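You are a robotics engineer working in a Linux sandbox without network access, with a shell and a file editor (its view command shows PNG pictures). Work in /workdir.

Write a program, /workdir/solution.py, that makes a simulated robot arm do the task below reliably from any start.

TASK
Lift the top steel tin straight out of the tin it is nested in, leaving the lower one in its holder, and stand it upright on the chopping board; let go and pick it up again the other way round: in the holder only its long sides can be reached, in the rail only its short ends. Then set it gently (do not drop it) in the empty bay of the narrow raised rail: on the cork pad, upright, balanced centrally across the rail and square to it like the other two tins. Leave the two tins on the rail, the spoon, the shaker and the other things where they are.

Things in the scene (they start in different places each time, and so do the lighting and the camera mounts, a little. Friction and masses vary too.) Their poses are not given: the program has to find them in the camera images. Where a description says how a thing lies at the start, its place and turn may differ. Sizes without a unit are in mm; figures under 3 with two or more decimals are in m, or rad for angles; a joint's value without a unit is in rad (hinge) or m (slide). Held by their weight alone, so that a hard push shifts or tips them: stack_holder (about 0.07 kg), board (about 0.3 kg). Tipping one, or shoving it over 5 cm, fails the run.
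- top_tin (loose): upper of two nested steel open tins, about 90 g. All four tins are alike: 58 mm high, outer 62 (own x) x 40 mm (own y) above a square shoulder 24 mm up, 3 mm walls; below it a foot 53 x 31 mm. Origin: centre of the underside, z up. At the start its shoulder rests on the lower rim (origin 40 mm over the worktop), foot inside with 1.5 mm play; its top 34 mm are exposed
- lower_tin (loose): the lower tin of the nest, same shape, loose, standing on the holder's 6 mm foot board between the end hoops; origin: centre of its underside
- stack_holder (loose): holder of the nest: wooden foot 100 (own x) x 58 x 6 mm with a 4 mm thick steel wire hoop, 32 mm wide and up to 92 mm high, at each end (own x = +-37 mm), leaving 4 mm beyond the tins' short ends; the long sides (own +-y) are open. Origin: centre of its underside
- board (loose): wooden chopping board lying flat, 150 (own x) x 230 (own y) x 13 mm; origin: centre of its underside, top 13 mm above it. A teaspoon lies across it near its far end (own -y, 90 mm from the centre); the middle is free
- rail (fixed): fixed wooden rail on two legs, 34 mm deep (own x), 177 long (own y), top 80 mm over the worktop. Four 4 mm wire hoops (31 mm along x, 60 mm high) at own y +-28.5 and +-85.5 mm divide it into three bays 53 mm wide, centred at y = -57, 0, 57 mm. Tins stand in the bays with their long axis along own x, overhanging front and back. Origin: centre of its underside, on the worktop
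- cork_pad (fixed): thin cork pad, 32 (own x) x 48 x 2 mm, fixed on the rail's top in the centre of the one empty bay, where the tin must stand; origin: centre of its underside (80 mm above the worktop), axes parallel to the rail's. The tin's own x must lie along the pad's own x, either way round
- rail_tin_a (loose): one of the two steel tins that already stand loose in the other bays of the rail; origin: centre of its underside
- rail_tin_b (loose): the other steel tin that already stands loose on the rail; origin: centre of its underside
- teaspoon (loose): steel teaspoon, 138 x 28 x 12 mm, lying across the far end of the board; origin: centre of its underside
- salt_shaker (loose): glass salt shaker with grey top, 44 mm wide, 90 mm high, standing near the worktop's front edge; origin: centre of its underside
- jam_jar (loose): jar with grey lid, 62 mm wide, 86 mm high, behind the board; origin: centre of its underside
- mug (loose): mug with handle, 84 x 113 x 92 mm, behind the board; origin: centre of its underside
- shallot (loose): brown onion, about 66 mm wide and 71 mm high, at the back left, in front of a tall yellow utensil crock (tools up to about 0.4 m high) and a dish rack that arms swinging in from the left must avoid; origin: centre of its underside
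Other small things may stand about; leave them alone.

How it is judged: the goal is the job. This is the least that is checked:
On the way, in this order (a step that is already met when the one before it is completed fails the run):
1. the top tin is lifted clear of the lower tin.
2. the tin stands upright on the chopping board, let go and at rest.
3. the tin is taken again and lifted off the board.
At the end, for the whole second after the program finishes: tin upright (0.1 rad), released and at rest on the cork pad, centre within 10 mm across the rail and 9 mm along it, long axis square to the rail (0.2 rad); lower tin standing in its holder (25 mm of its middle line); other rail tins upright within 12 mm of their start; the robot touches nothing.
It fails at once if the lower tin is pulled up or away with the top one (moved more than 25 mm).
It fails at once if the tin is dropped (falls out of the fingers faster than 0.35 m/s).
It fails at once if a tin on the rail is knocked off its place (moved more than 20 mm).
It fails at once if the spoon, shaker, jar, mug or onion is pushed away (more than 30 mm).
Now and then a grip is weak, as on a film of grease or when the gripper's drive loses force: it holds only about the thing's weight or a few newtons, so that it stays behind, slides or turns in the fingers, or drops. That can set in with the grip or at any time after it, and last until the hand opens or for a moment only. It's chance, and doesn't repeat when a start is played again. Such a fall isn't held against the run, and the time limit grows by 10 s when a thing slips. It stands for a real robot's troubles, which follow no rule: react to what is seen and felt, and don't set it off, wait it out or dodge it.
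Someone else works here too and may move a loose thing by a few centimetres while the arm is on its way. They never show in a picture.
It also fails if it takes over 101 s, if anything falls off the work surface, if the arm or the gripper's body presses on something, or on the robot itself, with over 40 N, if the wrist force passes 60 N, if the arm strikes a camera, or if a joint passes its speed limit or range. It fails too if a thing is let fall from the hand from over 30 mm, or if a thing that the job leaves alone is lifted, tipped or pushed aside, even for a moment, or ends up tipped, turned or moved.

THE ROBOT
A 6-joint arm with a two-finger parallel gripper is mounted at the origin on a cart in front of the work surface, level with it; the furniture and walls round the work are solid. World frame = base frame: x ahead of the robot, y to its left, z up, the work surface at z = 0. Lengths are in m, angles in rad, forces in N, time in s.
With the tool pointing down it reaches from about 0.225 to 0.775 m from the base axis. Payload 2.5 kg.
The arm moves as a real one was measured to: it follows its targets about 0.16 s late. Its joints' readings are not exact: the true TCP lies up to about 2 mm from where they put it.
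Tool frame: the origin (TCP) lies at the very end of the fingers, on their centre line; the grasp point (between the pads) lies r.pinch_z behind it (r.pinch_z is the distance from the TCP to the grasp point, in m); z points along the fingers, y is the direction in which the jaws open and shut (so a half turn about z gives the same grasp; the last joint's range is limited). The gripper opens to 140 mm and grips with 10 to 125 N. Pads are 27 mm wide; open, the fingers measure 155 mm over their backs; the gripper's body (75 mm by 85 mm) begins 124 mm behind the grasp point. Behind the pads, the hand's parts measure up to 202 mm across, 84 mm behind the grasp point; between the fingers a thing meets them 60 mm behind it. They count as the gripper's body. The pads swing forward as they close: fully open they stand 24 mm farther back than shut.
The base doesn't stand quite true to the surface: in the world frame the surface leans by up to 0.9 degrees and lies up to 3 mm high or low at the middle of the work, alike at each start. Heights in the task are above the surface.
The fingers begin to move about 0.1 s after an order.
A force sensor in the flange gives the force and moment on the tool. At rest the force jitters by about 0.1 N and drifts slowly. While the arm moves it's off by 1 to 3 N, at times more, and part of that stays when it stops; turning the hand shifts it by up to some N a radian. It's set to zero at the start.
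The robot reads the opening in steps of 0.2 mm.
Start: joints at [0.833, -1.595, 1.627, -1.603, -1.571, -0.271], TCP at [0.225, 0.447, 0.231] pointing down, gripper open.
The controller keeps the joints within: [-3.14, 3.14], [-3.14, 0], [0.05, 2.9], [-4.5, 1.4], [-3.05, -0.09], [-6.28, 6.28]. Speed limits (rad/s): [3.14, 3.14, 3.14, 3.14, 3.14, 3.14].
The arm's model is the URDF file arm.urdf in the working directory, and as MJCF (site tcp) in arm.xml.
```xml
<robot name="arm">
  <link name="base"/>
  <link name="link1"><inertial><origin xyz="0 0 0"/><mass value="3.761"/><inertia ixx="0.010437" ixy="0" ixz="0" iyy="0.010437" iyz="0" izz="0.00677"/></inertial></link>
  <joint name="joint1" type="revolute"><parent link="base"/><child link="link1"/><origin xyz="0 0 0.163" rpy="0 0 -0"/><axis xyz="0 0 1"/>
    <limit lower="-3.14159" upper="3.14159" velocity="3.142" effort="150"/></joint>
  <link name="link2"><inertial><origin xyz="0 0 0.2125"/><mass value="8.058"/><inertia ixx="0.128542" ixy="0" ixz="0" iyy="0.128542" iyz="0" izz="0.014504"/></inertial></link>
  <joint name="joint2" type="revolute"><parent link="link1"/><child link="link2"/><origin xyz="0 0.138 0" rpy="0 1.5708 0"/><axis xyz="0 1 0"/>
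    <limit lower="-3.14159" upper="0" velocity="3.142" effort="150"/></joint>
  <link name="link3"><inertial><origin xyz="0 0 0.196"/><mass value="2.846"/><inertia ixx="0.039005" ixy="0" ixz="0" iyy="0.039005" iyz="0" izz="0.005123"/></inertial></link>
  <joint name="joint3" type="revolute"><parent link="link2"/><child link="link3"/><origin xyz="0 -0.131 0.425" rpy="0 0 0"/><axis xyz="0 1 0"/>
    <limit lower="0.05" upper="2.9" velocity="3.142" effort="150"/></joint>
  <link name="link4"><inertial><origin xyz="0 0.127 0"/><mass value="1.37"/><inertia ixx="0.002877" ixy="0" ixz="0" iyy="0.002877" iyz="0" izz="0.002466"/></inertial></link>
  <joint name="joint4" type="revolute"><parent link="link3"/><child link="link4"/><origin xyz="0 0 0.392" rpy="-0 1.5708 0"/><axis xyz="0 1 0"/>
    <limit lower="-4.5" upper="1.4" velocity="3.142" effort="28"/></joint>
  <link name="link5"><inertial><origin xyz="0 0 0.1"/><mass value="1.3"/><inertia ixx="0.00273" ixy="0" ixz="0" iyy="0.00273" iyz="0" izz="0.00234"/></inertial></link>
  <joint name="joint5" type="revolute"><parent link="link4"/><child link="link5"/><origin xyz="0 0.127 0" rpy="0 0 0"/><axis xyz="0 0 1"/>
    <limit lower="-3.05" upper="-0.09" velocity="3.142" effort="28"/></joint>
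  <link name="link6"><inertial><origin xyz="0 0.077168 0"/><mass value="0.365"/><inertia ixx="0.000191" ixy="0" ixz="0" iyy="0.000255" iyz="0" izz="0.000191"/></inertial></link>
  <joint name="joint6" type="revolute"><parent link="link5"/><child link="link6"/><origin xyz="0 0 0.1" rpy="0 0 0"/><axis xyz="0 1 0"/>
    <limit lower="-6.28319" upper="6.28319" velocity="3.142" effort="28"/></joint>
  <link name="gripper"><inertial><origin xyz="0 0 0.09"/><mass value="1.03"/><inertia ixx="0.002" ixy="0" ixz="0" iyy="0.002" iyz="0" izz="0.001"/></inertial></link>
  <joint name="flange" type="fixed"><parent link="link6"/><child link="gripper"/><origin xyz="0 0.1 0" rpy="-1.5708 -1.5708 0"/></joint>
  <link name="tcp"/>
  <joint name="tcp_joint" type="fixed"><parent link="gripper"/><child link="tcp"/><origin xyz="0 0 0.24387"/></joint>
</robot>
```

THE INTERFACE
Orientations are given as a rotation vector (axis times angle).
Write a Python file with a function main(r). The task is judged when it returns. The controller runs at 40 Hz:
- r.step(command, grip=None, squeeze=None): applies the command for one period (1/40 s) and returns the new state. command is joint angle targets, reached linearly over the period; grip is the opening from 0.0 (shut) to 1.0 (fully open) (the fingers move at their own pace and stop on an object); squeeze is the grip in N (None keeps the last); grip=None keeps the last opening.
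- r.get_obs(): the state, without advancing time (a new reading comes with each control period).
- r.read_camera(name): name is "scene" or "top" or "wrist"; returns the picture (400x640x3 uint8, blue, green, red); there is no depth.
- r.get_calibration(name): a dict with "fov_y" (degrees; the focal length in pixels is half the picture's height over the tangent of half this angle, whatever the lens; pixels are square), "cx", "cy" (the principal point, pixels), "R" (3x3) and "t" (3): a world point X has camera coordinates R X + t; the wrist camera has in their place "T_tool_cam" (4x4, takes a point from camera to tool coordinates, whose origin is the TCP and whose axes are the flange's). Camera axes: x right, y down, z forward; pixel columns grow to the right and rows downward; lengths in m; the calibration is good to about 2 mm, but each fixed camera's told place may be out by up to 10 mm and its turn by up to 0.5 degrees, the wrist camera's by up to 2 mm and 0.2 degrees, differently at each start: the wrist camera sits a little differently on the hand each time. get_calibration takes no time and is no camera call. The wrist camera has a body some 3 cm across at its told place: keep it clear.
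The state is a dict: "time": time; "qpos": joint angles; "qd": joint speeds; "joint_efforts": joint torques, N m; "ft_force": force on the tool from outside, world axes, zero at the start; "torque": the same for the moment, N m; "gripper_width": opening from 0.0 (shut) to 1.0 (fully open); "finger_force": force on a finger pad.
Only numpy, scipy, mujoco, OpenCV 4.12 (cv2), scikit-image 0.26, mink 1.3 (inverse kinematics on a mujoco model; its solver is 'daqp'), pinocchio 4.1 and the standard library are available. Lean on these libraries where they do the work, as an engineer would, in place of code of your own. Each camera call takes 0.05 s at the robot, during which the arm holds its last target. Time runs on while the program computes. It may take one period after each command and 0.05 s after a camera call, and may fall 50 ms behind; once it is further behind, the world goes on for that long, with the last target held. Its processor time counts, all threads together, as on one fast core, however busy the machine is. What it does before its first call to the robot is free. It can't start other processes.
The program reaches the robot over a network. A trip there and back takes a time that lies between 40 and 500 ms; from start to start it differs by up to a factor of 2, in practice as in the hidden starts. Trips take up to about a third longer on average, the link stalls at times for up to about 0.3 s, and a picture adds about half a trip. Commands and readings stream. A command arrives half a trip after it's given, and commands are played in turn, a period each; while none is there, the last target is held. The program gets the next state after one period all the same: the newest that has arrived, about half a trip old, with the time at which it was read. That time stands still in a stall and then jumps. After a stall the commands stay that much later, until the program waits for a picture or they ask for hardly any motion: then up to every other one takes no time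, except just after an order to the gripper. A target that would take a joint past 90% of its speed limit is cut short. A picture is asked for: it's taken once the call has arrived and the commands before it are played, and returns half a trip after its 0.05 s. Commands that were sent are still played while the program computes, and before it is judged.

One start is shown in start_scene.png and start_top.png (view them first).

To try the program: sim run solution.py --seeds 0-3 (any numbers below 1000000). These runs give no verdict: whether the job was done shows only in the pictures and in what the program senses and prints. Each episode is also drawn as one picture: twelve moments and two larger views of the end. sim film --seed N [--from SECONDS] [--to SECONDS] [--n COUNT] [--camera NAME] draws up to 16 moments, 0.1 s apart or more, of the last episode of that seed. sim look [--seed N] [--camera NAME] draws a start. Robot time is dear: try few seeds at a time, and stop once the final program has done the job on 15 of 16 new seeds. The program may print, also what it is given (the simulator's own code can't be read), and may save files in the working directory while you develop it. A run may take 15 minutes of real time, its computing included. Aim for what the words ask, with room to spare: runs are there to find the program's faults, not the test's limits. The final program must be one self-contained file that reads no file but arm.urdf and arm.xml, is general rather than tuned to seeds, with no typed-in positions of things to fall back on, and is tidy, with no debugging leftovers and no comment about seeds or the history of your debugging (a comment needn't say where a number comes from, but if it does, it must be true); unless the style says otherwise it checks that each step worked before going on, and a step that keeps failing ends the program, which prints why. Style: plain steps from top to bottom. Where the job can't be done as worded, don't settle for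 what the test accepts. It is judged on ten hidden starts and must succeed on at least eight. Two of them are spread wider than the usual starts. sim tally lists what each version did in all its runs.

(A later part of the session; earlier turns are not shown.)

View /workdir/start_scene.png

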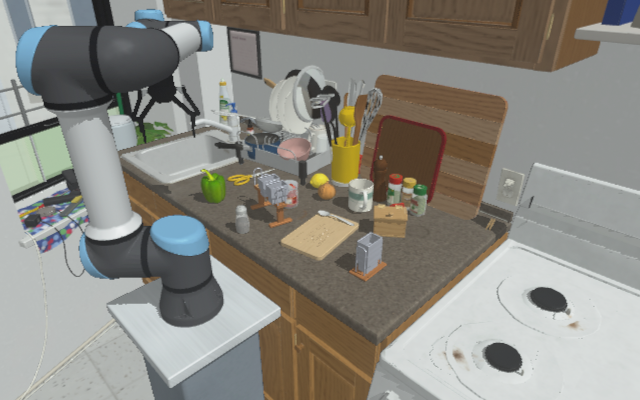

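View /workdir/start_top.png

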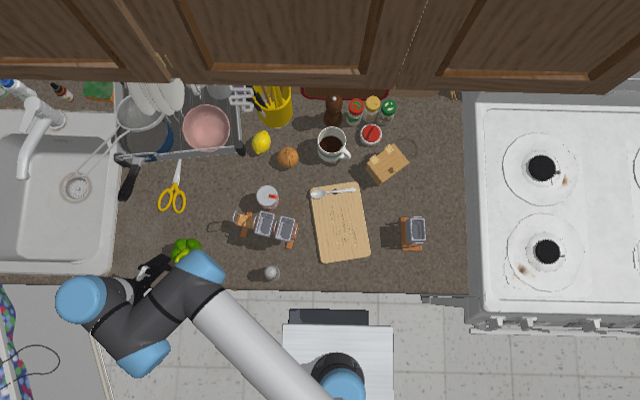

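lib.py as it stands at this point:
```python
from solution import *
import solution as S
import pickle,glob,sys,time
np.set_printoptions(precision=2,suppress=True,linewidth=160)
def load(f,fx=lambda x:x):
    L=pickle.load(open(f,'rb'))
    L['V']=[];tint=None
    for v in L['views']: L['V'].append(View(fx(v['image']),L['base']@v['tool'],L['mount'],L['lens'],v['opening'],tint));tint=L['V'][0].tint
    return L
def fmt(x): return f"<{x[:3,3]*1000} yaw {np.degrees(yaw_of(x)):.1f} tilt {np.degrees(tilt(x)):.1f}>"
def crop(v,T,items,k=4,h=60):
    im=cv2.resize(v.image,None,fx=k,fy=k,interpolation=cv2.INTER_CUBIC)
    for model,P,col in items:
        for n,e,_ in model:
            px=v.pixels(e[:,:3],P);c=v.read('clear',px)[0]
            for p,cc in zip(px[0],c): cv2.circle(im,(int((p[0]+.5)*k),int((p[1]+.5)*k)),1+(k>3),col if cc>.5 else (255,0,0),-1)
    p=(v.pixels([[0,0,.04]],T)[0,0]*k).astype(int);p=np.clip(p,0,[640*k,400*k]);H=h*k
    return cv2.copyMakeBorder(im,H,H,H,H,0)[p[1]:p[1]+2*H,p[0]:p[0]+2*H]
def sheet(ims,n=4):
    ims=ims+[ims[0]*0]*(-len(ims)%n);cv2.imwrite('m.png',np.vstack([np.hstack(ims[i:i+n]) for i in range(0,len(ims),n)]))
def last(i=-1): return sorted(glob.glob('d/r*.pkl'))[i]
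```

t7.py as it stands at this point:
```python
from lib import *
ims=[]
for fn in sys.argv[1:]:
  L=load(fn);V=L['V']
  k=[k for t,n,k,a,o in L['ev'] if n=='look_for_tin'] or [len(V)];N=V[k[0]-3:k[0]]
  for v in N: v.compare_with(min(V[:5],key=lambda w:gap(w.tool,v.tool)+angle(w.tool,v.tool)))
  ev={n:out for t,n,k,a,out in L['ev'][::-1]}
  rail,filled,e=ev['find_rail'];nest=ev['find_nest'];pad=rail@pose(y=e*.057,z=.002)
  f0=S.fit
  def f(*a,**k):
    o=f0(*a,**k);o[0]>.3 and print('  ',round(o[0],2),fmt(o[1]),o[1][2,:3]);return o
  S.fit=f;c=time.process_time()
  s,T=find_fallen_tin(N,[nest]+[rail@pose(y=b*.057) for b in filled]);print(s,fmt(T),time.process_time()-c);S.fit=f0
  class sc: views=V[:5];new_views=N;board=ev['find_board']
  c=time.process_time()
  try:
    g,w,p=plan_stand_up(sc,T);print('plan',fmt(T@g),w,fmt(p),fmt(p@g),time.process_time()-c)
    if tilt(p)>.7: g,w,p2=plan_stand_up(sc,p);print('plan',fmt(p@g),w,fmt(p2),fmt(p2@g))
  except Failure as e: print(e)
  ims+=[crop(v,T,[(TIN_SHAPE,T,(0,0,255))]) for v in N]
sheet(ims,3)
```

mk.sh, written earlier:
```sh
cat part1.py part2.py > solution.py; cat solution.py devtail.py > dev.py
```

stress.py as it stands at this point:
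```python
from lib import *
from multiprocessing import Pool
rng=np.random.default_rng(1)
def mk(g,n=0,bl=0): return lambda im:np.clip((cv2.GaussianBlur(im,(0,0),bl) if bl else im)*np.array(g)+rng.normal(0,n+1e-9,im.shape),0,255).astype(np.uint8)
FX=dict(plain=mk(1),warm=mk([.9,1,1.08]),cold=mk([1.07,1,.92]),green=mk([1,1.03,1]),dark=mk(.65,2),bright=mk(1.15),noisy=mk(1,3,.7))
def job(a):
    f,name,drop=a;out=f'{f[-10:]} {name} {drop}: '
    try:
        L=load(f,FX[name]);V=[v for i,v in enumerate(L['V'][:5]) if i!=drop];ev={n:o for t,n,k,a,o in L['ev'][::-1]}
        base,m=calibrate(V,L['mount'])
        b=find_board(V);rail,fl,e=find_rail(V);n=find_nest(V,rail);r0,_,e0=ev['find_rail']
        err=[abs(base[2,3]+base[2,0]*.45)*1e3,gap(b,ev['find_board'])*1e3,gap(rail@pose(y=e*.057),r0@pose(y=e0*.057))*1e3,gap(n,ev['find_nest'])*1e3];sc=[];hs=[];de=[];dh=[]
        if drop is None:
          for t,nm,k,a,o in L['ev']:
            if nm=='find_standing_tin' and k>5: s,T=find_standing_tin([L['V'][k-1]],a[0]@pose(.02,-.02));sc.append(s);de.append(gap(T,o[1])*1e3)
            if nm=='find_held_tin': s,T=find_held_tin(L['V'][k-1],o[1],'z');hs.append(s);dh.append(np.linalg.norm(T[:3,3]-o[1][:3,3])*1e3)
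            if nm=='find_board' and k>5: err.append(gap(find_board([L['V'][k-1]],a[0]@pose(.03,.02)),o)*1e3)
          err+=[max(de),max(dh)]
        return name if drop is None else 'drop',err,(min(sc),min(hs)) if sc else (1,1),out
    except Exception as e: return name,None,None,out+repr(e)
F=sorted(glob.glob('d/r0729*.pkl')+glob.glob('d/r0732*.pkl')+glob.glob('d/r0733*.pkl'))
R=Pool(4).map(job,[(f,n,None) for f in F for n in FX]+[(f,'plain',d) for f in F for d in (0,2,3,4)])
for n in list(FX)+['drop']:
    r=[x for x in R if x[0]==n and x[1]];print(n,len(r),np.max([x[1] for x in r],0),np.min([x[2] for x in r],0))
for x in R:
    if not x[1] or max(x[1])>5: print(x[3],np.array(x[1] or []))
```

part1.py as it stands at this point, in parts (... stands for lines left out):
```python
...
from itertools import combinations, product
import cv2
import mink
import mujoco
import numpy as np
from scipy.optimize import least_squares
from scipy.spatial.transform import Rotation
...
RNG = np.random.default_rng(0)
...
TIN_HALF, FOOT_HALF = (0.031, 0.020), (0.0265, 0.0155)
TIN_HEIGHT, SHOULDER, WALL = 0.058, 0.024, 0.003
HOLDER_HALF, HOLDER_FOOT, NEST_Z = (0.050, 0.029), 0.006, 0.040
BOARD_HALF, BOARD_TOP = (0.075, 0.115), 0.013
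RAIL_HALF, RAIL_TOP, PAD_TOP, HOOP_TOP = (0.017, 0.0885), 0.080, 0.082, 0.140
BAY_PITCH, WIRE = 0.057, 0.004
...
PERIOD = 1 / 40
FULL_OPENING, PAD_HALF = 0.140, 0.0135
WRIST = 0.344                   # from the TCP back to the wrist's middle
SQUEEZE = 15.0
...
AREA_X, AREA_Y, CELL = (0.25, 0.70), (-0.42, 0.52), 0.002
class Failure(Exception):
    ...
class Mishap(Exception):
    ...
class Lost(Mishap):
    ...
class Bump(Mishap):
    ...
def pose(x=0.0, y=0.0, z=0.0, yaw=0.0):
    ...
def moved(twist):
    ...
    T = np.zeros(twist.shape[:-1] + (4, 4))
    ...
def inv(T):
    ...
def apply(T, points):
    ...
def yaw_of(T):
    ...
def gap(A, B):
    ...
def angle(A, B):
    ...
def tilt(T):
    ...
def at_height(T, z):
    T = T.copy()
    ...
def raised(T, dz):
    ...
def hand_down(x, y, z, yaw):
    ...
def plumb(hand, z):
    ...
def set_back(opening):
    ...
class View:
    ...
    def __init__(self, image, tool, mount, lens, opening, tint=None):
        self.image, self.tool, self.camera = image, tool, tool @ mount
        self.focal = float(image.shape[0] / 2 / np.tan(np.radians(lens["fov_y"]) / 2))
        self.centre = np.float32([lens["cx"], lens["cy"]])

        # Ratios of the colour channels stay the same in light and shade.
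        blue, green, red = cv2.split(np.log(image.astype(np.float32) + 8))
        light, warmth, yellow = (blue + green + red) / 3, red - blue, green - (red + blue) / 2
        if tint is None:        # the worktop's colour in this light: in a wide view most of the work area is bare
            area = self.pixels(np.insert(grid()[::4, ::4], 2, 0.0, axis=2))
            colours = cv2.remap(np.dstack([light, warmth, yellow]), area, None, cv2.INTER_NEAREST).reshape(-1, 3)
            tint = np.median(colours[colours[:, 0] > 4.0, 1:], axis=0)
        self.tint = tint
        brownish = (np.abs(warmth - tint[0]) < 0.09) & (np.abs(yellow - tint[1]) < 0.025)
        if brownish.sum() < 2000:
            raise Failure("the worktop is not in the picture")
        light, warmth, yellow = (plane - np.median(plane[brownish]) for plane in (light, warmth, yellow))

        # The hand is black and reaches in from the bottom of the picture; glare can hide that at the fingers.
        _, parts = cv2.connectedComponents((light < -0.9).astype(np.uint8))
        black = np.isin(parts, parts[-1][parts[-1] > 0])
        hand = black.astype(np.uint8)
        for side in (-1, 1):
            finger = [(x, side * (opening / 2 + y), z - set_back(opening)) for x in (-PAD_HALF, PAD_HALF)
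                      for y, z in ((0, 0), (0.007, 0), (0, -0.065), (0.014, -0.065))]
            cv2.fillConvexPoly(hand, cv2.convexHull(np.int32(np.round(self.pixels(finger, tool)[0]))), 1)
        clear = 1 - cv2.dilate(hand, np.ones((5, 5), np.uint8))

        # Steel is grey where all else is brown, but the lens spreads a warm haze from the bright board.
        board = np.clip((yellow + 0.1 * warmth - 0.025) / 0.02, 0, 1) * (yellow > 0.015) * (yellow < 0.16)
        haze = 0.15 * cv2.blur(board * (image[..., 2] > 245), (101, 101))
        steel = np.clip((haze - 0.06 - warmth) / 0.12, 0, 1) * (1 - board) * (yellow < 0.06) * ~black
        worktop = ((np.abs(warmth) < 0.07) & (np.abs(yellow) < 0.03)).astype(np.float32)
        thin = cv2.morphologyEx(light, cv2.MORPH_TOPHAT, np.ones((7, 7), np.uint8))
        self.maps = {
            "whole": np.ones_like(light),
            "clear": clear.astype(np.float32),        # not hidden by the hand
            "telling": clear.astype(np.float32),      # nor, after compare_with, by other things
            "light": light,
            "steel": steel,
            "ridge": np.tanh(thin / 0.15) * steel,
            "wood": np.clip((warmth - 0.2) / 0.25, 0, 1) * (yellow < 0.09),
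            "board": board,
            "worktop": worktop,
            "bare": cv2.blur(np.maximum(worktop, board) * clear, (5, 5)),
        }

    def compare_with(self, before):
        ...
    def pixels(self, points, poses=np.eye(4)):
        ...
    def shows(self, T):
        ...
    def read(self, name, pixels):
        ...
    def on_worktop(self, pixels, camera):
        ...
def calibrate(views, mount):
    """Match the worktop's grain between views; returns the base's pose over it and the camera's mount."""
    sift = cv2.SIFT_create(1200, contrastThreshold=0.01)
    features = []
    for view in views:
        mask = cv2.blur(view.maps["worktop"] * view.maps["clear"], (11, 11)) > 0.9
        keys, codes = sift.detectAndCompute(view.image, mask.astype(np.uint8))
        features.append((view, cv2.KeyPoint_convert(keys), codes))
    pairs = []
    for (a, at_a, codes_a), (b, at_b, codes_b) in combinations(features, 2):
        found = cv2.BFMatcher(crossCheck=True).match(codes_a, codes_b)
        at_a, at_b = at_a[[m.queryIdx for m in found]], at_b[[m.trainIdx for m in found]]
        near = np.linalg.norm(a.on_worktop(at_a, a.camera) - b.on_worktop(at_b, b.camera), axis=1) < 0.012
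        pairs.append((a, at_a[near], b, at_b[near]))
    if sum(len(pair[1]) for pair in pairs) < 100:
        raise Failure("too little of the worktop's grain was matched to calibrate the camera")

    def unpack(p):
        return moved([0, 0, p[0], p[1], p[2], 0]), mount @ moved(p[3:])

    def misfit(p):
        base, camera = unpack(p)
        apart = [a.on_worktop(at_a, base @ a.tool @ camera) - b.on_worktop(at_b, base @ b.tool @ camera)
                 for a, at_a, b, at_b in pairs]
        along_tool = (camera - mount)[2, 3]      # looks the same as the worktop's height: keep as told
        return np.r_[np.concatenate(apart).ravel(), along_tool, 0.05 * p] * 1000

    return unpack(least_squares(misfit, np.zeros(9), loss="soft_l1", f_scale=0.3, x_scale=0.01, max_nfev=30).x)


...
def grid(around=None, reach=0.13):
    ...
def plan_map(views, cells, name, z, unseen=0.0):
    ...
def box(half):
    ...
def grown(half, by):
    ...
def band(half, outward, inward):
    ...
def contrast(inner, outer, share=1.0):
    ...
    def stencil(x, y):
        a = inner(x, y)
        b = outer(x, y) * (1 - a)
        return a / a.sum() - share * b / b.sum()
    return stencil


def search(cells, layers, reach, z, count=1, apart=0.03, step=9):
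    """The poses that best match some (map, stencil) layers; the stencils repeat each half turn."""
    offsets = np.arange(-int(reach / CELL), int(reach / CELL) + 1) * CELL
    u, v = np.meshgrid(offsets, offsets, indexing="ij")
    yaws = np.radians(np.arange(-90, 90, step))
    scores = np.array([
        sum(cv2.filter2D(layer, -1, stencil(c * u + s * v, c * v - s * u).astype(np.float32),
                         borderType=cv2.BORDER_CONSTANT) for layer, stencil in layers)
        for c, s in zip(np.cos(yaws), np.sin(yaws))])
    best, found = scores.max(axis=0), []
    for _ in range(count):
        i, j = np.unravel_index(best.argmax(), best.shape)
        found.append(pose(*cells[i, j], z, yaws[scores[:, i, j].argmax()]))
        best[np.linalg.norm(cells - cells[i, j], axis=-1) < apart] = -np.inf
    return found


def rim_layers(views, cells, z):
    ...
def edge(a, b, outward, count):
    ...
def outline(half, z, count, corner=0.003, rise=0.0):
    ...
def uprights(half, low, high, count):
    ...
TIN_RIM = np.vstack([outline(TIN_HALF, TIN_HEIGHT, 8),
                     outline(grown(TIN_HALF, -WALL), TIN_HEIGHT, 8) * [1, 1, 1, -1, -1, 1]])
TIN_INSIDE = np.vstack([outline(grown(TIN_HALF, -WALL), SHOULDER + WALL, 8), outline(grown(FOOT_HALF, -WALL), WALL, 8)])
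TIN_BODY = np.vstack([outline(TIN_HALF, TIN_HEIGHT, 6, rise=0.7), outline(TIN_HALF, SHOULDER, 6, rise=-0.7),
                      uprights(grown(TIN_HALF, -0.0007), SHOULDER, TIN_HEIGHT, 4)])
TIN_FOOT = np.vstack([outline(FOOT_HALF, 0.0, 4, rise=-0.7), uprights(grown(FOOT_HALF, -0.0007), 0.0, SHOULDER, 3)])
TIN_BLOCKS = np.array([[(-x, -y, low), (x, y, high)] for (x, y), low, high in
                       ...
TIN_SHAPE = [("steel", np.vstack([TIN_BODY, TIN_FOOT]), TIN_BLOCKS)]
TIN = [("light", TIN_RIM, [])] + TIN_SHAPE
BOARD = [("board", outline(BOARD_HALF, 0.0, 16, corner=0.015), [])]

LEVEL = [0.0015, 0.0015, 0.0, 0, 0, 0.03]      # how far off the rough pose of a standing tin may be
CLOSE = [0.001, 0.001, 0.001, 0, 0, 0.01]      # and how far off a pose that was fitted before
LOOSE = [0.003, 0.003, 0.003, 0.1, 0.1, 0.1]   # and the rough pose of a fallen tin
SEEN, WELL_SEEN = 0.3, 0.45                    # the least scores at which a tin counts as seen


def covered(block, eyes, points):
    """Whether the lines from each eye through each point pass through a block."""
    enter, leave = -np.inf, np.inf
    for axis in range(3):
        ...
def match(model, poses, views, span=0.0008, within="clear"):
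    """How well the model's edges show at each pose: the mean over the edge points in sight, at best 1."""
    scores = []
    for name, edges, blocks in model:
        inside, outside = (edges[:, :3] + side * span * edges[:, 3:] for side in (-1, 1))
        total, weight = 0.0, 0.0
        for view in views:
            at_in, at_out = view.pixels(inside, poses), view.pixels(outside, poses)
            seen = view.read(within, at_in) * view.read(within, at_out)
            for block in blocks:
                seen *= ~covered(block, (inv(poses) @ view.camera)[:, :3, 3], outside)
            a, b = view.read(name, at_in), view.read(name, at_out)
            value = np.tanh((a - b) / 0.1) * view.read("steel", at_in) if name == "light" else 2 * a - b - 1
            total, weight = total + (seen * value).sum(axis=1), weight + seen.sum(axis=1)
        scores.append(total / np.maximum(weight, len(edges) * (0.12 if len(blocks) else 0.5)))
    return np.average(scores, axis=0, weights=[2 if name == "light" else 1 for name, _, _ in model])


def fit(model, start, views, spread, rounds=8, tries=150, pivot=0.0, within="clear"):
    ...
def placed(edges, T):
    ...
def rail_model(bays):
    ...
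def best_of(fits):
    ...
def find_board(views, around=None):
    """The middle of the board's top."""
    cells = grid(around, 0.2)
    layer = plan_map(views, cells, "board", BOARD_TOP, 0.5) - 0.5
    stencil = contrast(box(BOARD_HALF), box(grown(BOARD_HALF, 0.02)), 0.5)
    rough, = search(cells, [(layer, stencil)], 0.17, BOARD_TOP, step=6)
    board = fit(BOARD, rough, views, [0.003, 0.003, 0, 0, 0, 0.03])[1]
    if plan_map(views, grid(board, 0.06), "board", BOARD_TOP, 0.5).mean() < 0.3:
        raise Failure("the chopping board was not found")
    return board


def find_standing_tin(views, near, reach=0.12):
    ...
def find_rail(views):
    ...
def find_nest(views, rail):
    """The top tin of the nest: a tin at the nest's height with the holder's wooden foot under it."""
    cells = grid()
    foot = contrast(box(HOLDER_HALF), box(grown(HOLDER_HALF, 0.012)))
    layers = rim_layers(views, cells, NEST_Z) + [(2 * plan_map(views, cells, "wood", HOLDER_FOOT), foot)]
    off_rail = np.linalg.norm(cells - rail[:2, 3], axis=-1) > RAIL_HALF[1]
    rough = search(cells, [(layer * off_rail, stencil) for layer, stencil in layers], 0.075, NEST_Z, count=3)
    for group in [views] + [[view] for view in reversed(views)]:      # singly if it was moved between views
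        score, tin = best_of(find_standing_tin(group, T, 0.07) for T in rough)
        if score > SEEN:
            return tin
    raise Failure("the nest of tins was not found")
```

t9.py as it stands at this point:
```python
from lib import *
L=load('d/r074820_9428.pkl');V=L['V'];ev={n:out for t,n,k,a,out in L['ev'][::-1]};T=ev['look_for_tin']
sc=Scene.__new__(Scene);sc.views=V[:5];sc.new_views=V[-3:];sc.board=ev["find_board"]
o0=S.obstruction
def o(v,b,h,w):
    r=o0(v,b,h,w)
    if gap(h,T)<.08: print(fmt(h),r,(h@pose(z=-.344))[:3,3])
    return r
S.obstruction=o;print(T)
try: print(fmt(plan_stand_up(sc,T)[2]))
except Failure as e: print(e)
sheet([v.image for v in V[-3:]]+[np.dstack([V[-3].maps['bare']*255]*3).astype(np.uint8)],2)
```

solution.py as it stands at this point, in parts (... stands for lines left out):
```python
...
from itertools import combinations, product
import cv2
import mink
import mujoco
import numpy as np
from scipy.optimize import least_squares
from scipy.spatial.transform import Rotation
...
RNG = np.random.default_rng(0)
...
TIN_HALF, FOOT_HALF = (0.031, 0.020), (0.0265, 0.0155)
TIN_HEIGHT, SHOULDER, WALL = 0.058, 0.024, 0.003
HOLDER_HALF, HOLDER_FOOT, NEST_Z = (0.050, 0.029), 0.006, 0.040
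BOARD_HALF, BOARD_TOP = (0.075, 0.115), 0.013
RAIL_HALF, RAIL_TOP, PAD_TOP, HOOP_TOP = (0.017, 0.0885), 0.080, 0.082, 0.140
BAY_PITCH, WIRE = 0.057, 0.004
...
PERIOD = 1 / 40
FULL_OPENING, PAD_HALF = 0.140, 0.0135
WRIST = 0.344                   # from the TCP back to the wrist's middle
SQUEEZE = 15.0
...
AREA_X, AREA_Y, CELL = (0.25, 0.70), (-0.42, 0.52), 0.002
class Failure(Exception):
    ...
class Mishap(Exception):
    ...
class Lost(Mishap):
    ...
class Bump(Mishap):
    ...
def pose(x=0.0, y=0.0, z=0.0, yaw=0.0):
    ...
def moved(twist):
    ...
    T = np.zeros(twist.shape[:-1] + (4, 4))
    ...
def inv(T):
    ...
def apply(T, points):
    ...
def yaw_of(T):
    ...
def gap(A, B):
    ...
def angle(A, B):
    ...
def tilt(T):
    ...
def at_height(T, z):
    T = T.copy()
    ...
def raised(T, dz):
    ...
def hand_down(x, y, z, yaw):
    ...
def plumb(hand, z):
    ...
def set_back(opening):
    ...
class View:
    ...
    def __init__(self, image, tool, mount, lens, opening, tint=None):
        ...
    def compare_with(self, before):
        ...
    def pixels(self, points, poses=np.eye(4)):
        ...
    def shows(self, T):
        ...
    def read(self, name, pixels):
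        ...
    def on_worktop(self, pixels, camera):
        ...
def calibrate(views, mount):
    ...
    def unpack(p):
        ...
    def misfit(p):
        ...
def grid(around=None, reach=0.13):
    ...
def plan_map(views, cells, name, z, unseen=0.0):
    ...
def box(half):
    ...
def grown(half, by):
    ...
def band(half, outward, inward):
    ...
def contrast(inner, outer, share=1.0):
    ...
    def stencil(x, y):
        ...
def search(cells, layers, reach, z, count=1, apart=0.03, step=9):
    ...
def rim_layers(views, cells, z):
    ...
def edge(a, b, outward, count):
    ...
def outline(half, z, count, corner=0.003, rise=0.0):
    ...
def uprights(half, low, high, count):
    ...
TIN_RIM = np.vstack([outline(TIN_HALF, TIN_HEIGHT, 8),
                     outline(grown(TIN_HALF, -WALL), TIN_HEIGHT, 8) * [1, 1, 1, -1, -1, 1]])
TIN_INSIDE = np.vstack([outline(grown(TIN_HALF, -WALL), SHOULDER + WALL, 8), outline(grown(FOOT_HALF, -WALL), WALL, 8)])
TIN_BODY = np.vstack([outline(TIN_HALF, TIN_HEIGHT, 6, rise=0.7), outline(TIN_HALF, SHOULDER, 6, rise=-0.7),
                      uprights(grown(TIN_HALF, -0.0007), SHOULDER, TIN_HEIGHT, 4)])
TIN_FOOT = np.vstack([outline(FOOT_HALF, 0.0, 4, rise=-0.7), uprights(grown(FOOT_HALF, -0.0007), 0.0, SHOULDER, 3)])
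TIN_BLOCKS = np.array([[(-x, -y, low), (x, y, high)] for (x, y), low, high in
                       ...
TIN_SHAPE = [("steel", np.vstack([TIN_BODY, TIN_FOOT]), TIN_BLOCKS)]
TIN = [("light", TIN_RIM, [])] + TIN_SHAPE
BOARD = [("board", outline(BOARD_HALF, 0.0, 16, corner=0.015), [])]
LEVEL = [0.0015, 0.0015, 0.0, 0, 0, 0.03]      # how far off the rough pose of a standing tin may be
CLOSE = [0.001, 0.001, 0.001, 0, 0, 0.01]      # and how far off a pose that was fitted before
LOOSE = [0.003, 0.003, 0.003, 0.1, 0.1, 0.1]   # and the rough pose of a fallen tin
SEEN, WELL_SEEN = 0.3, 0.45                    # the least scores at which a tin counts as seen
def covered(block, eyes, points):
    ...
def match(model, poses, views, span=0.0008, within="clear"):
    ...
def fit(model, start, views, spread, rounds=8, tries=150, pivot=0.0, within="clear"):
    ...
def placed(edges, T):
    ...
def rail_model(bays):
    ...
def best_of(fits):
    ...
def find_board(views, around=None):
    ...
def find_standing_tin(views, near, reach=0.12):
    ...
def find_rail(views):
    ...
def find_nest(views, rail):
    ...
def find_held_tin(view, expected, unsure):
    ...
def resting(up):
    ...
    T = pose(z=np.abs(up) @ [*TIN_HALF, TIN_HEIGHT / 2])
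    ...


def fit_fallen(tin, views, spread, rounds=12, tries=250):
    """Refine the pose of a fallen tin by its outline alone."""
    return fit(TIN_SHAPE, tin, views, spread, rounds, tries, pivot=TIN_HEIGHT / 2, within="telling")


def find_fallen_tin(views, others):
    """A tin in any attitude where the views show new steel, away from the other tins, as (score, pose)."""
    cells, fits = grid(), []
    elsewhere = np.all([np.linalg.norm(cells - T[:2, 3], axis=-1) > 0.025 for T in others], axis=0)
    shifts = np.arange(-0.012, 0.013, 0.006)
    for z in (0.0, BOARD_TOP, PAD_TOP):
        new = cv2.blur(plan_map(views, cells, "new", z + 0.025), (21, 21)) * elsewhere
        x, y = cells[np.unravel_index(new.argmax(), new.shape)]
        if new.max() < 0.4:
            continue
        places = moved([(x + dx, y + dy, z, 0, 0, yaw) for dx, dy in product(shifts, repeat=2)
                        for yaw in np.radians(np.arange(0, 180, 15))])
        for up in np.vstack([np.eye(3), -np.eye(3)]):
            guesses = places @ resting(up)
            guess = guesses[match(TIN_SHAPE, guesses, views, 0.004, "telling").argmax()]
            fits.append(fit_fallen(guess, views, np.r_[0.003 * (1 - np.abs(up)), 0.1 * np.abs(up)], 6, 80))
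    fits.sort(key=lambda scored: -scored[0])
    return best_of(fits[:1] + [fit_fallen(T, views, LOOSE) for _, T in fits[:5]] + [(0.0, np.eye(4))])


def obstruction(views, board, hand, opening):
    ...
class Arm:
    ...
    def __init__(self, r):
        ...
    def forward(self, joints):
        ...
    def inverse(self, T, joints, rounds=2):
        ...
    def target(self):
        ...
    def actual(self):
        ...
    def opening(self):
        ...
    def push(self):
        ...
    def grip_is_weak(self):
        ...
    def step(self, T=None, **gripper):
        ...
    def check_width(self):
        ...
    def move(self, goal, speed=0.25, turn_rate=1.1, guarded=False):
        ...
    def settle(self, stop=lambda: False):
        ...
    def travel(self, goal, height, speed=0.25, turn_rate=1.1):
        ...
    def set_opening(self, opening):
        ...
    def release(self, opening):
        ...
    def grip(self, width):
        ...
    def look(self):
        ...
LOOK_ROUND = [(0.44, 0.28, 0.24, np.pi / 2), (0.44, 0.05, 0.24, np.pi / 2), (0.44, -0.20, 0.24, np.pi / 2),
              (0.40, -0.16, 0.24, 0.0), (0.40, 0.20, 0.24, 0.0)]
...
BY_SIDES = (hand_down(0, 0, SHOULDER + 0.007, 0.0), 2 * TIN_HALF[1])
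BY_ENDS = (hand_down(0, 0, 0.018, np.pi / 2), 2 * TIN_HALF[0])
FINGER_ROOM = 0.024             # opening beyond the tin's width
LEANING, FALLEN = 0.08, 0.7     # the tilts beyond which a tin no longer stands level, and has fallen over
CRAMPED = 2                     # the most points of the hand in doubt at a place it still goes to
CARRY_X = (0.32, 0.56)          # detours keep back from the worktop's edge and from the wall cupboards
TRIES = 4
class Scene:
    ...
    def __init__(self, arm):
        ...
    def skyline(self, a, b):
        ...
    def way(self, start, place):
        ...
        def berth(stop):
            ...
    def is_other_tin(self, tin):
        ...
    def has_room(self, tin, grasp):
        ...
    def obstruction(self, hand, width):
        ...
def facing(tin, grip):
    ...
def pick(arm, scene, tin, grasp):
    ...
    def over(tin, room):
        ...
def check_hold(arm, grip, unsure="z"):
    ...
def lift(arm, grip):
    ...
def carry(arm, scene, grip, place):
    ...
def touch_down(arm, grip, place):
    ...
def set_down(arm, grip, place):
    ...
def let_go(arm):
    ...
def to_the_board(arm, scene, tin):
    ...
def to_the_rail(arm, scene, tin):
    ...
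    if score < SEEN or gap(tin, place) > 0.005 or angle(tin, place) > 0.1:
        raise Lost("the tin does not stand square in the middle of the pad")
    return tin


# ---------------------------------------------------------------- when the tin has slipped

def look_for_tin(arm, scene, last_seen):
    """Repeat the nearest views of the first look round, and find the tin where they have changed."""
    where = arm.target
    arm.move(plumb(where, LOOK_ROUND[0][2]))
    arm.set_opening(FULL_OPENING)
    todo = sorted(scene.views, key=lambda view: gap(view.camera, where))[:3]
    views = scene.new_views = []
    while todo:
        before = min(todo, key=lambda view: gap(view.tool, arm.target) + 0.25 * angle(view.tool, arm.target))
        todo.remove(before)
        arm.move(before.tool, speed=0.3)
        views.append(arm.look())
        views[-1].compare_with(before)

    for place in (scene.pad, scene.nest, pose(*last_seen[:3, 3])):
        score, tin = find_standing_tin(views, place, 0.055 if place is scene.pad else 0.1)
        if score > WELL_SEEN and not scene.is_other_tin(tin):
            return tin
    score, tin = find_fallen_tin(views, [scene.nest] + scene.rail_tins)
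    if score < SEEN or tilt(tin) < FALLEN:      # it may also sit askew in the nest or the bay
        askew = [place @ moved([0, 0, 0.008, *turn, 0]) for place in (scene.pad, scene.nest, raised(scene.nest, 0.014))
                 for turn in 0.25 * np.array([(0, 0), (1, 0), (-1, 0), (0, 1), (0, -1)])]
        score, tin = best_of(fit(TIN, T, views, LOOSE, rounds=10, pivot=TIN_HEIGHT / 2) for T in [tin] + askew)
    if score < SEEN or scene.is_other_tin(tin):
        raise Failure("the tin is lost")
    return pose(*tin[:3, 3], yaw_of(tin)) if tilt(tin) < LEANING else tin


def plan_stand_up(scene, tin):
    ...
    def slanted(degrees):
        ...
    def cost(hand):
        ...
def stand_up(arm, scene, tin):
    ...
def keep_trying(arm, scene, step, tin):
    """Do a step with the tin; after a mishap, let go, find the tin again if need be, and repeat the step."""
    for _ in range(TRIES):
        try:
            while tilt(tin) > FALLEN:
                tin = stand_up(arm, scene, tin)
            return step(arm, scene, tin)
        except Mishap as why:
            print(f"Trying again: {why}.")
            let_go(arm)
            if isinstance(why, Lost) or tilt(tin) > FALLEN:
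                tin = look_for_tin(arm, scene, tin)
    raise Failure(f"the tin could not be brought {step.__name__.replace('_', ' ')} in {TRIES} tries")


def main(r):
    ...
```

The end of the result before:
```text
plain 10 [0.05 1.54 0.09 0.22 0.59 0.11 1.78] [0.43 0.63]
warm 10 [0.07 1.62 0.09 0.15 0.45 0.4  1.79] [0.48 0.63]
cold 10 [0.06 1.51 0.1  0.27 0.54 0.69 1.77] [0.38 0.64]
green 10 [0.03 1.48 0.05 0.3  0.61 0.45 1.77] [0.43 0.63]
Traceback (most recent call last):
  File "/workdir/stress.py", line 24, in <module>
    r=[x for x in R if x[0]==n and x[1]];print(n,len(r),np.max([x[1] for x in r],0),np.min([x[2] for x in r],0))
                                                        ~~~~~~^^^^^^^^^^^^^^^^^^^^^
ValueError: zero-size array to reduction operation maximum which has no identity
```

```bash
cd /workdir; sed -i 's/;print(n,len(r),np/;r and print(n,len(r),np/' stress.py; OMP_NUM_THREADS=1 OPENBLAS_NUM_THREADS=1 python stress.py
```

```text
plain 10 [0.05 1.54 0.09 0.22 0.59 0.15 1.78] [0.43 0.63]
warm 10 [0.07 1.62 0.09 0.15 0.45 0.4  1.79] [0.48 0.63]
cold 10 [0.06 1.51 0.1  0.27 0.54 0.69 1.77] [0.38 0.64]
green 10 [0.03 1.48 0.05 0.3  0.61 0.45 1.77] [0.43 0.63]
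bright 10 [  0.05   1.57   0.34   0.31 272.72   0.51   1.79] [0.48 0.64]
drop 40 [0.58 2.22 1.28 0.96] [1 1]
5_9428.pkl dark None: TypeError('tuple indices must be integers or slices, not list') []
5_9428.pkl noisy None: TypeError('tuple indices must be integers or slices, not list') []
_10163.pkl dark None: TypeError('tuple indices must be integers or slices, not list') []
_10163.pkl noisy None: TypeError('tuple indices must be integers or slices, not list') []
6_8811.pkl dark None: TypeError('tuple indices must be integers or slices, not list') []
6_8811.pkl bright None:  [  0.01   0.05   0.34   0.1  272.72   0.03   0.2 ]
6_8811.pkl noisy None: TypeError('tuple indices must be integers or slices, not list') []
6_9253.pkl dark None: TypeError('tuple indices must be integers or slices, not list') []
6_9253.pkl noisy None: TypeError('tuple indices must be integers or slices, not list') []
_12437.pkl dark None: TypeError('tuple indices must be integers or slices, not list') []
_12437.pkl noisy None: TypeError('tuple indices must be integers or slices, not list') []
8_6202.pkl dark None: TypeError('tuple indices must be integers or slices, not list') []
8_6202.pkl noisy None: TypeError('tuple indices must be integers or slices, not list') []
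8_6749.pkl dark None: TypeError('tuple indices must be integers or slices, not list') []
8_6749.pkl noisy None: TypeError('tuple indices must be integers or slices, not list') []
8_9866.pkl dark None: TypeError('tuple indices must be integers or slices, not list') []
8_9866.pkl noisy None: TypeError('tuple indices must be integers or slices, not list') []
8_8034.pkl dark None: TypeError('tuple indices must be integers or slices, not list') []
8_8034.pkl noisy None: TypeError('tuple indices must be integers or slices, not list') []
9_7856.pkl dark None: TypeError('tuple indices must be integers or slices, not list') []
9_7856.pkl noisy None: TypeError('tuple indices must be integers or slices, not list') []
```

```bash
cd /workdir; cat > t10.py <<'E'
from lib import *
L=load('d/r072926_8811.pkl',lambda im:np.clip(im*1.15,0,255).astype(np.uint8))
k,a=[(k,a) for t,n,k,a,o in L['ev'] if n=='find_board'][1];v=L['V'][k-1];print(fmt(find_board([v],a[0]@pose(.03,.02))))
sheet([v.image,(np.dstack([v.maps[k] for k in ('steel','board','wood')])*255).astype(np.uint8)],2)
for f in sorted(glob.glob('d/r*.pkl')):
    L=load(f);k=[k for t,n,k,a,o in L['ev'] if n=='find_board'][-1];v=L['V'][k-1];print(v.tint,np.percentile(v.image[v.maps['board']>.5],80,axis=0),np.percentile(L['V'][1].image[L['V'][1].maps['board']>.5],80,axis=0))
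E
python t10.py
```

View /workdir/m.png

```text
<[ 674.86 -173.73   13.  ] yaw 37.8 tilt 0.0>
[ 0.25 -0.01] [188. 232. 251.] [187. 231. 251.]
[ 0.21 -0.  ] [197. 235. 251.] [187. 230. 244.]
[ 0.21 -0.  ] [196. 235. 251.] [183. 226. 246.]
[0.21 0.  ] [198. 238. 252.] [186. 230. 248.]
[0.23 0.  ] [194. 237. 251.] [179. 227. 245.]
[ 0.28 -0.01] [196. 241. 252.] [179. 229. 247.]
[0.2 0. ] [187. 231. 246.] [181. 224. 243.]
[ 0.21 -0.  ] [201. 239. 253.] [160. 208. 240.]
[ 0.22 -0.  ] [193. 234. 250.] [183. 226. 247.]
[0.24 0.  ] [190. 236. 251.] [176. 224. 245.]
[ 0.21 -0.01] [197. 235. 251.] [181. 223. 245.]
[ 0.21 -0.  ] [196. 235. 251.] [183. 226. 246.]
[ 0.21 -0.  ] [197. 235. 251.] [187. 230. 244.]
[0.2 0. ] [189. 230. 244.] [181. 224. 243.]
[0.23 0.  ] [193. 236. 251.] [179. 227. 245.]
[ 0.21 -0.  ] [197. 235. 251.] [187. 230. 244.]
[ 0.28 -0.01] [197. 242. 252.] [179. 229. 247.]
[ 0.21 -0.  ] [201. 239. 253.] [160. 208. 240.]
[ 0.21 -0.  ] [197. 235. 251.] [187. 230. 244.]
```

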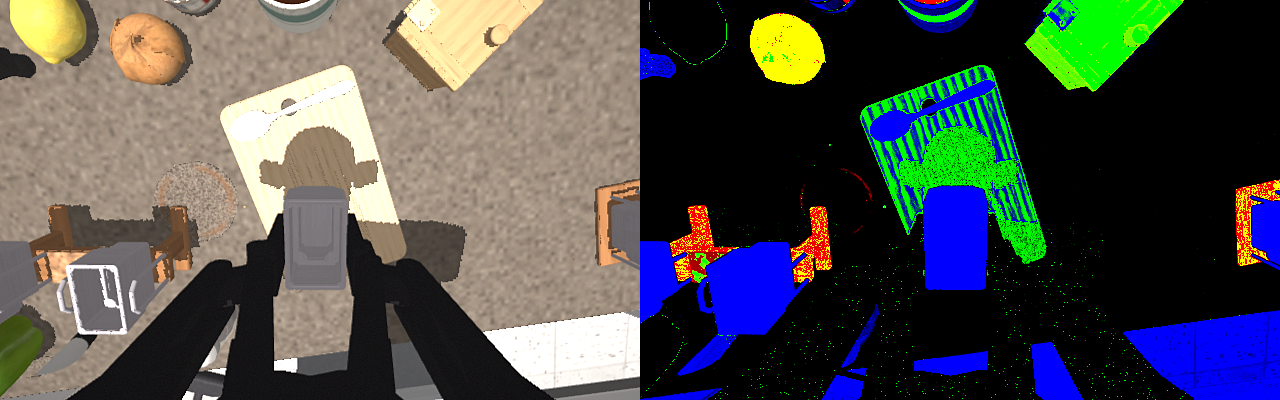

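```bash
cd /workdir; python - <<'E'
s=open('part1.py').read()
s=s.replace('''        light, warmth, yellow = (blue + green + red) / 3, red - blue, green - (red + blue) / 2
''','''        light, warmth = (blue + green + red) / 3, red - blue
        yellow = cv2.GaussianBlur(green - (red + blue) / 2, (3, 3), 0)
''')
s=s.replace('''* (yellow > 0.015) * (yellow < 0.16)
''','''* (yellow > 0.015) * (yellow < 0.16)
        board[(image[..., 1] > 240) & (green - blue > tint[0] / 2 - 0.06)] = 1.0      # where it is overexposed
''')
s=s.replace('''        worktop = ((np.abs(warmth) < 0.07) & (np.abs(yellow) < 0.03)).astype(np.float32)
''','''        worktop = np.float32((np.abs(cv2.blur(warmth, (3, 3))) < 0.07) & (np.abs(yellow) < 0.03))
''')
s=s.replace("count=1, apart=0.03, step=9):","count=1, apart=0.03, step=9, allowed=True):").replace("best, found = scores.max(axis=0), []","best, found = np.where(allowed, scores.max(axis=0), -np.inf), []")
s=s.replace('''    """The middle of the board's top."""
    cells = grid(around, 0.2)
    layer = plan_map(views, cells, "board", BOARD_TOP, 0.5) - 0.5
''','''    """The middle of the board's top, anywhere or within 9 cm of where it was."""
    cells = grid(around, 0.22)
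    allowed = around is None or np.linalg.norm(cells - around[:2, 3], axis=-1) < 0.09
    steel = plan_map(views, cells, "steel", BOARD_TOP)      # may hide the board, so it counts neither way
    layer = plan_map(views, cells, "board", BOARD_TOP, 0.5) + 0.5 * steel - 0.5
''').replace("BOARD_TOP, step=6)","BOARD_TOP, step=6, allowed=allowed)")
s=s.replace("search(cells, [(layer * off_rail, stencil) for layer, stencil in layers], 0.075, NEST_Z, count=3)","search(cells, layers, 0.075, NEST_Z, count=3, allowed=off_rail)")
s=s.replace('''    off_rail = np.linalg.norm(cells - rail[:2, 3], axis=-1) > RAIL_HALF[1]
''','''    off_rail = (np.abs(apply(inv(rail), np.insert(cells, 2, 0.0, axis=2))[..., :2]) > grown(RAIL_HALF, 0.045)).any(axis=-1)
''')
s=s.replace('''        features.append((view, cv2.KeyPoint_convert(keys), codes))''','''        if keys:
            features.append((view, cv2.KeyPoint_convert(keys), codes))''')
open('part1.py','w').write(s)
E
sh mk.sh; OMP_NUM_THREADS=1 OPENBLAS_NUM_THREADS=1 python stress.py;  python t7.py d/r073831_9428.pkl d/r073831_10163.pkl 2>&1| grep -v '^  '|head -3
```

```text
plain 10 [0.1  1.6  0.07 0.15 0.51 0.34 1.78] [0.43 0.63]
warm 10 [0.1  1.69 0.09 0.16 0.65 0.39 1.79] [0.48 0.63]
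cold 10 [0.08 1.61 0.25 0.27 0.49 0.62 1.77] [0.36 0.64]
green 10 [0.04 1.61 0.18 0.3  0.49 0.47 1.77] [0.43 0.63]
dark 10 [0.1  1.54 0.44 0.17 0.39 0.52 1.72] [0.39 0.57]
bright 10 [0.07 1.68 0.32 0.32 0.56 0.49 1.79] [0.48 0.64]
noisy 10 [0.2  1.6  0.27 0.52 0.51 0.6  1.88] [0.4  0.53]
drop 40 [0.56 1.92 1.3  0.95] [1 1]
0.6090947985649109 <[486.2  -58.07  25.47] yaw 76.6 tilt 75.3> 0.7612017489999998
Traceback (most recent call last):
AttributeError: type object 'sc' has no attribute 'obstruction'
```

```bash
cd /workdir; cat > t11.py <<'E'
from lib import *
ims=[]
for f in ('d/r073218_9866.pkl','d/r073218_6749.pkl'):
  L=load(f)
  for t,n,k,a,o in L['ev']:
    if n=='find_standing_tin' and o[0]<.55 and k>5:
        v=L['V'][k-1];T=o[1];print(match(TIN[:1],T[None],[v]),match(TIN[1:],T[None],[v]));ims.append(crop(v,T,[(TIN[:1],T,(0,0,255))]));v.image=np.dstack([v.maps['steel']*255]*3).astype(np.uint8);ims.append(crop(v,T,[]))
sheet(ims,4)
E
python t11.py
```

View /workdir/m.png

```text
[0.5] [0.28]
[0.36] [0.7]
[0.34] [0.7]
[0.4] [0.74]
```

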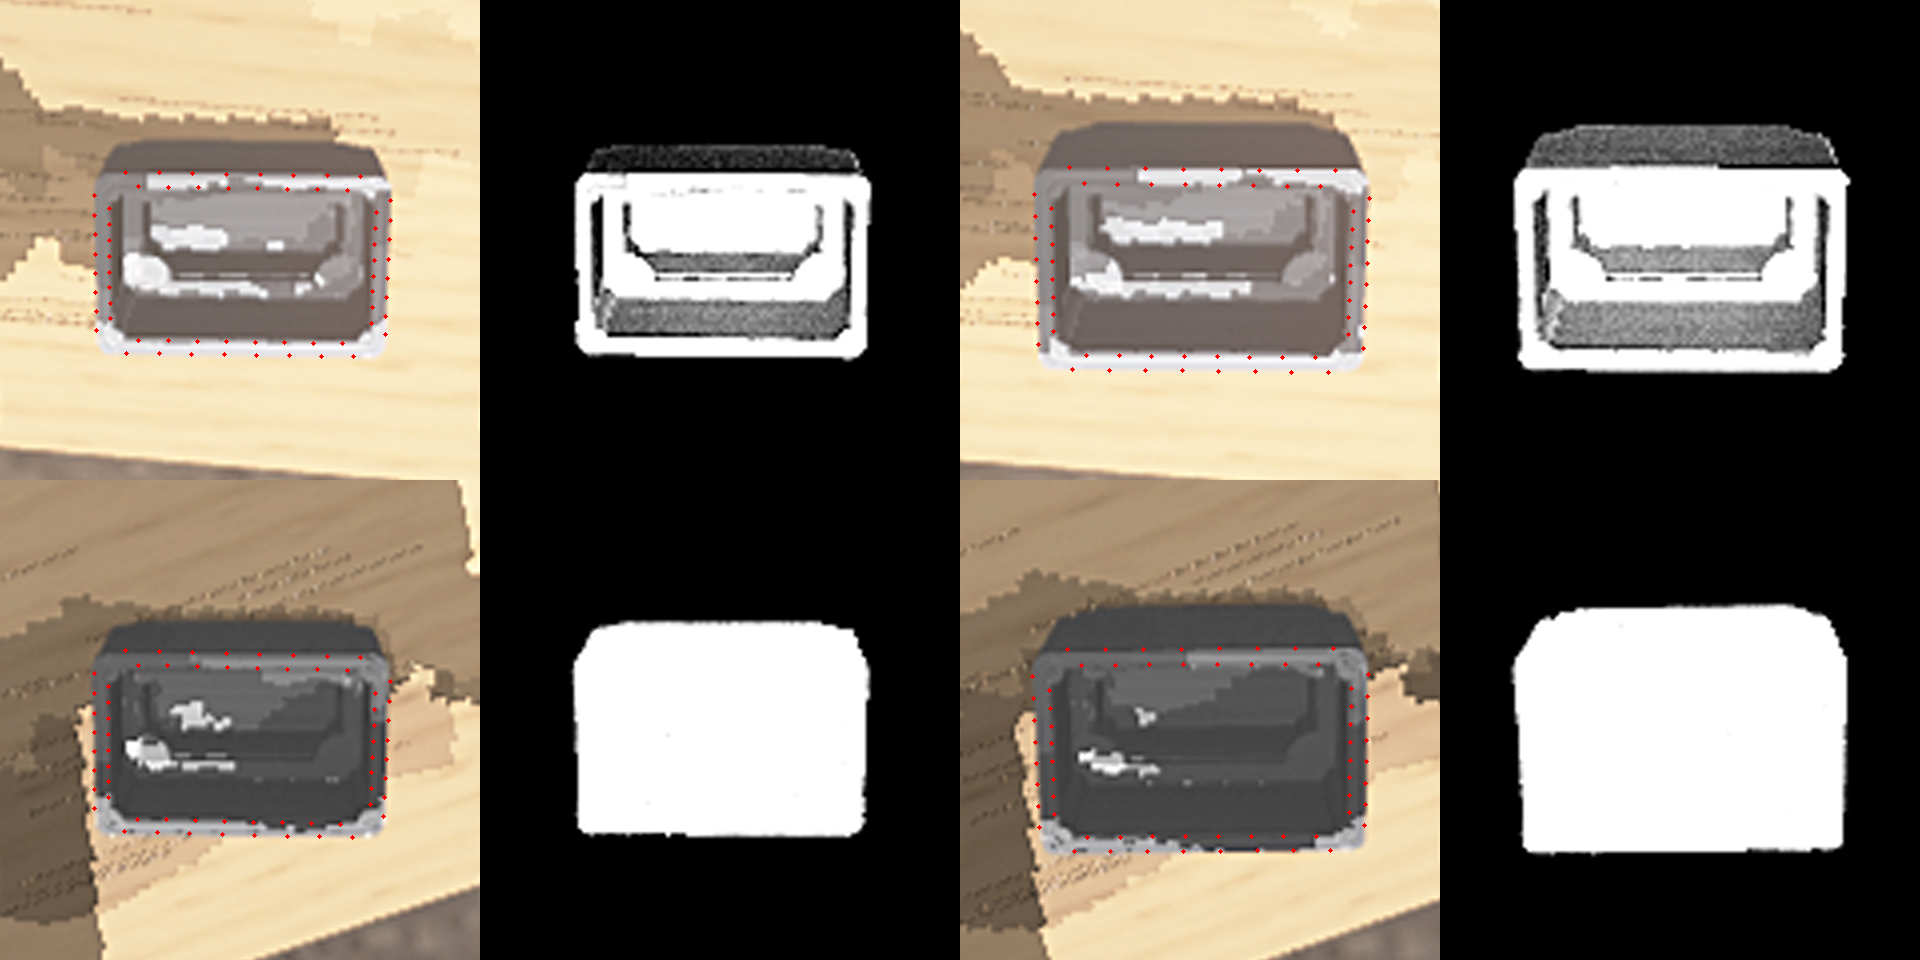

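```bash
cd /workdir; python - <<'E'
s=open('part1.py').read()
s=s.replace('''            value = np.tanh((a - b) / 0.1) * view.read("steel", at_in) if name == "light" else 2 * a - b - 1
''','''            if name == "light":     # steel that faces up is brighter than other steel, but not than all else
                step = np.tanh((a - b) / 0.1)
                value = view.read("steel", at_in) * np.maximum(step, 0.6 - 1.6 * view.read("steel", at_out))
            else:
                value = 2 * a - b - 1
''')
s=s.replace('''        haze = 0.15 * cv2.blur(board * (image[..., 2] > 245), (101, 101))
''','''        amid_board = np.maximum(cv2.blur(board, (151, 151)) - 0.55, 0)
        haze = 0.15 * cv2.blur(board * (image[..., 2] > 245), (101, 101)) + 0.5 * amid_board
''')
s=s.replace("SEEN, WELL_SEEN = 0.3, 0.45 ","SEEN, WELL_SEEN = 0.3, 0.55 ")
open('part1.py','w').write(s)
E
sh mk.sh; OMP_NUM_THREADS=1 OPENBLAS_NUM_THREADS=1 python stress.py; cat > t12.py <<'E'
from lib import *
for f in ('d/r073831_10163.pkl','d/r074820_6749.pkl','d/r074820_9428.pkl','d/r074420_6202.pkl','d/r074420_9253.pkl','d/r072926_8811.pkl','d/r074420_9428.pkl'):
  L=load(f);V=L['V'];ev={n:out for t,n,k,a,out in L['ev'][::-1]}
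  k=[k for t,n,k,a,o in L['ev'] if n in('look_for_tin','find_fallen_tin')][0];N=V[k-3:k]
  sc=Scene.__new__(Scene);sc.views=V[:5];sc.board=ev['find_board'];sc.rail,fl,e=ev['find_rail'];sc.nest=ev['find_nest'];sc.pad=sc.rail@pose(y=e*.057,z=.002);sc.rail_tins=[sc.rail@pose(y=b*.057) for b in fl]
  class A:
    target=N[0].tool
    def move(s,T,**k): s.target=T
    def set_opening(s,x):pass
    def look(s): return min(N,key=lambda v:gap(v.tool,s.target)+angle(v.tool,s.target))
  sc.views=[min(V[:5],key=lambda w:gap(w.tool,v.tool)+angle(w.tool,v.tool)) for v in N]
  print(f,[round(find_standing_tin(N,p,r)[0],2) for p,r in ((sc.pad,.055),(sc.nest,.1),(sc.board,.1))],end=' ')
  try:
    T=look_for_tin(A(),sc,sc.board);print(fmt(T),end=' ');sc.views=V[:5]
    print(fmt(plan_stand_up(sc,T)[2]) if tilt(T)>.7 else '')
  except Failure as e: print(e)
E
python t12.py
```

```text
plain 10 [0.1  1.6  0.54 0.15 0.51 0.74 1.2 ] [0.62 0.65]
warm 10 [0.1  1.69 0.49 0.16 0.65 0.52 1.31] [0.61 0.65]
cold 10 [0.08 1.61 0.58 0.29 0.49 0.66 2.5 ] [0.62 0.64]
green 10 [0.04 1.61 0.52 0.3  0.49 0.73 1.2 ] [0.62 0.65]
dark 10 [0.1  1.54 0.73 0.17 0.39 0.59 1.39] [0.56 0.58]
bright 10 [0.07 1.68 0.29 0.23 0.56 0.73 1.41] [0.63 0.65]
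noisy 10 [0.2  1.6  0.53 0.52 0.51 0.59 1.86] [0.46 0.54]
drop 40 [0.56 1.92 0.96 0.97] [1 1]
d/r073831_10163.pkl [0.0, np.float64(0.19), np.float64(0.13)] <[472.46 -27.98  32.34] yaw -4.4 tilt 90.1> <[467.19   1.9   13.  ] yaw -30.0 tilt 0.0>
d/r074820_6749.pkl [np.float64(0.4), np.float64(0.7), np.float64(-0.23)] <[524.72 325.87  40.  ] yaw -3.9 tilt 0.0> 
d/r074820_9428.pkl [np.float64(0.37), 0.0, np.float64(-0.22)] <[ 297.82 -168.75   13.94] yaw 17.7 tilt 79.2> <[477.44  89.29  13.  ] yaw 30.0 tilt 0.0>
d/r074420_6202.pkl [np.float64(0.14), np.float64(0.37), np.float64(0.09)] <[485.72  67.97  33.77] yaw 2.4 tilt 89.9> <[484.11  84.99  13.  ] yaw 60.0 tilt 0.0>
d/r074420_9253.pkl [np.float64(0.32), np.float64(0.63), np.float64(-0.24)] <[498.47 239.12  40.  ] yaw -0.3 tilt 0.0> 
d/r072926_8811.pkl [0.0, np.float64(0.64), np.float64(-0.22)] <[ 374.76 -332.6    40.  ] yaw 3.9 tilt 0.0> 
d/r074420_9428.pkl [np.float64(0.34), 0.0, np.float64(-0.22)] the tin is lost
```

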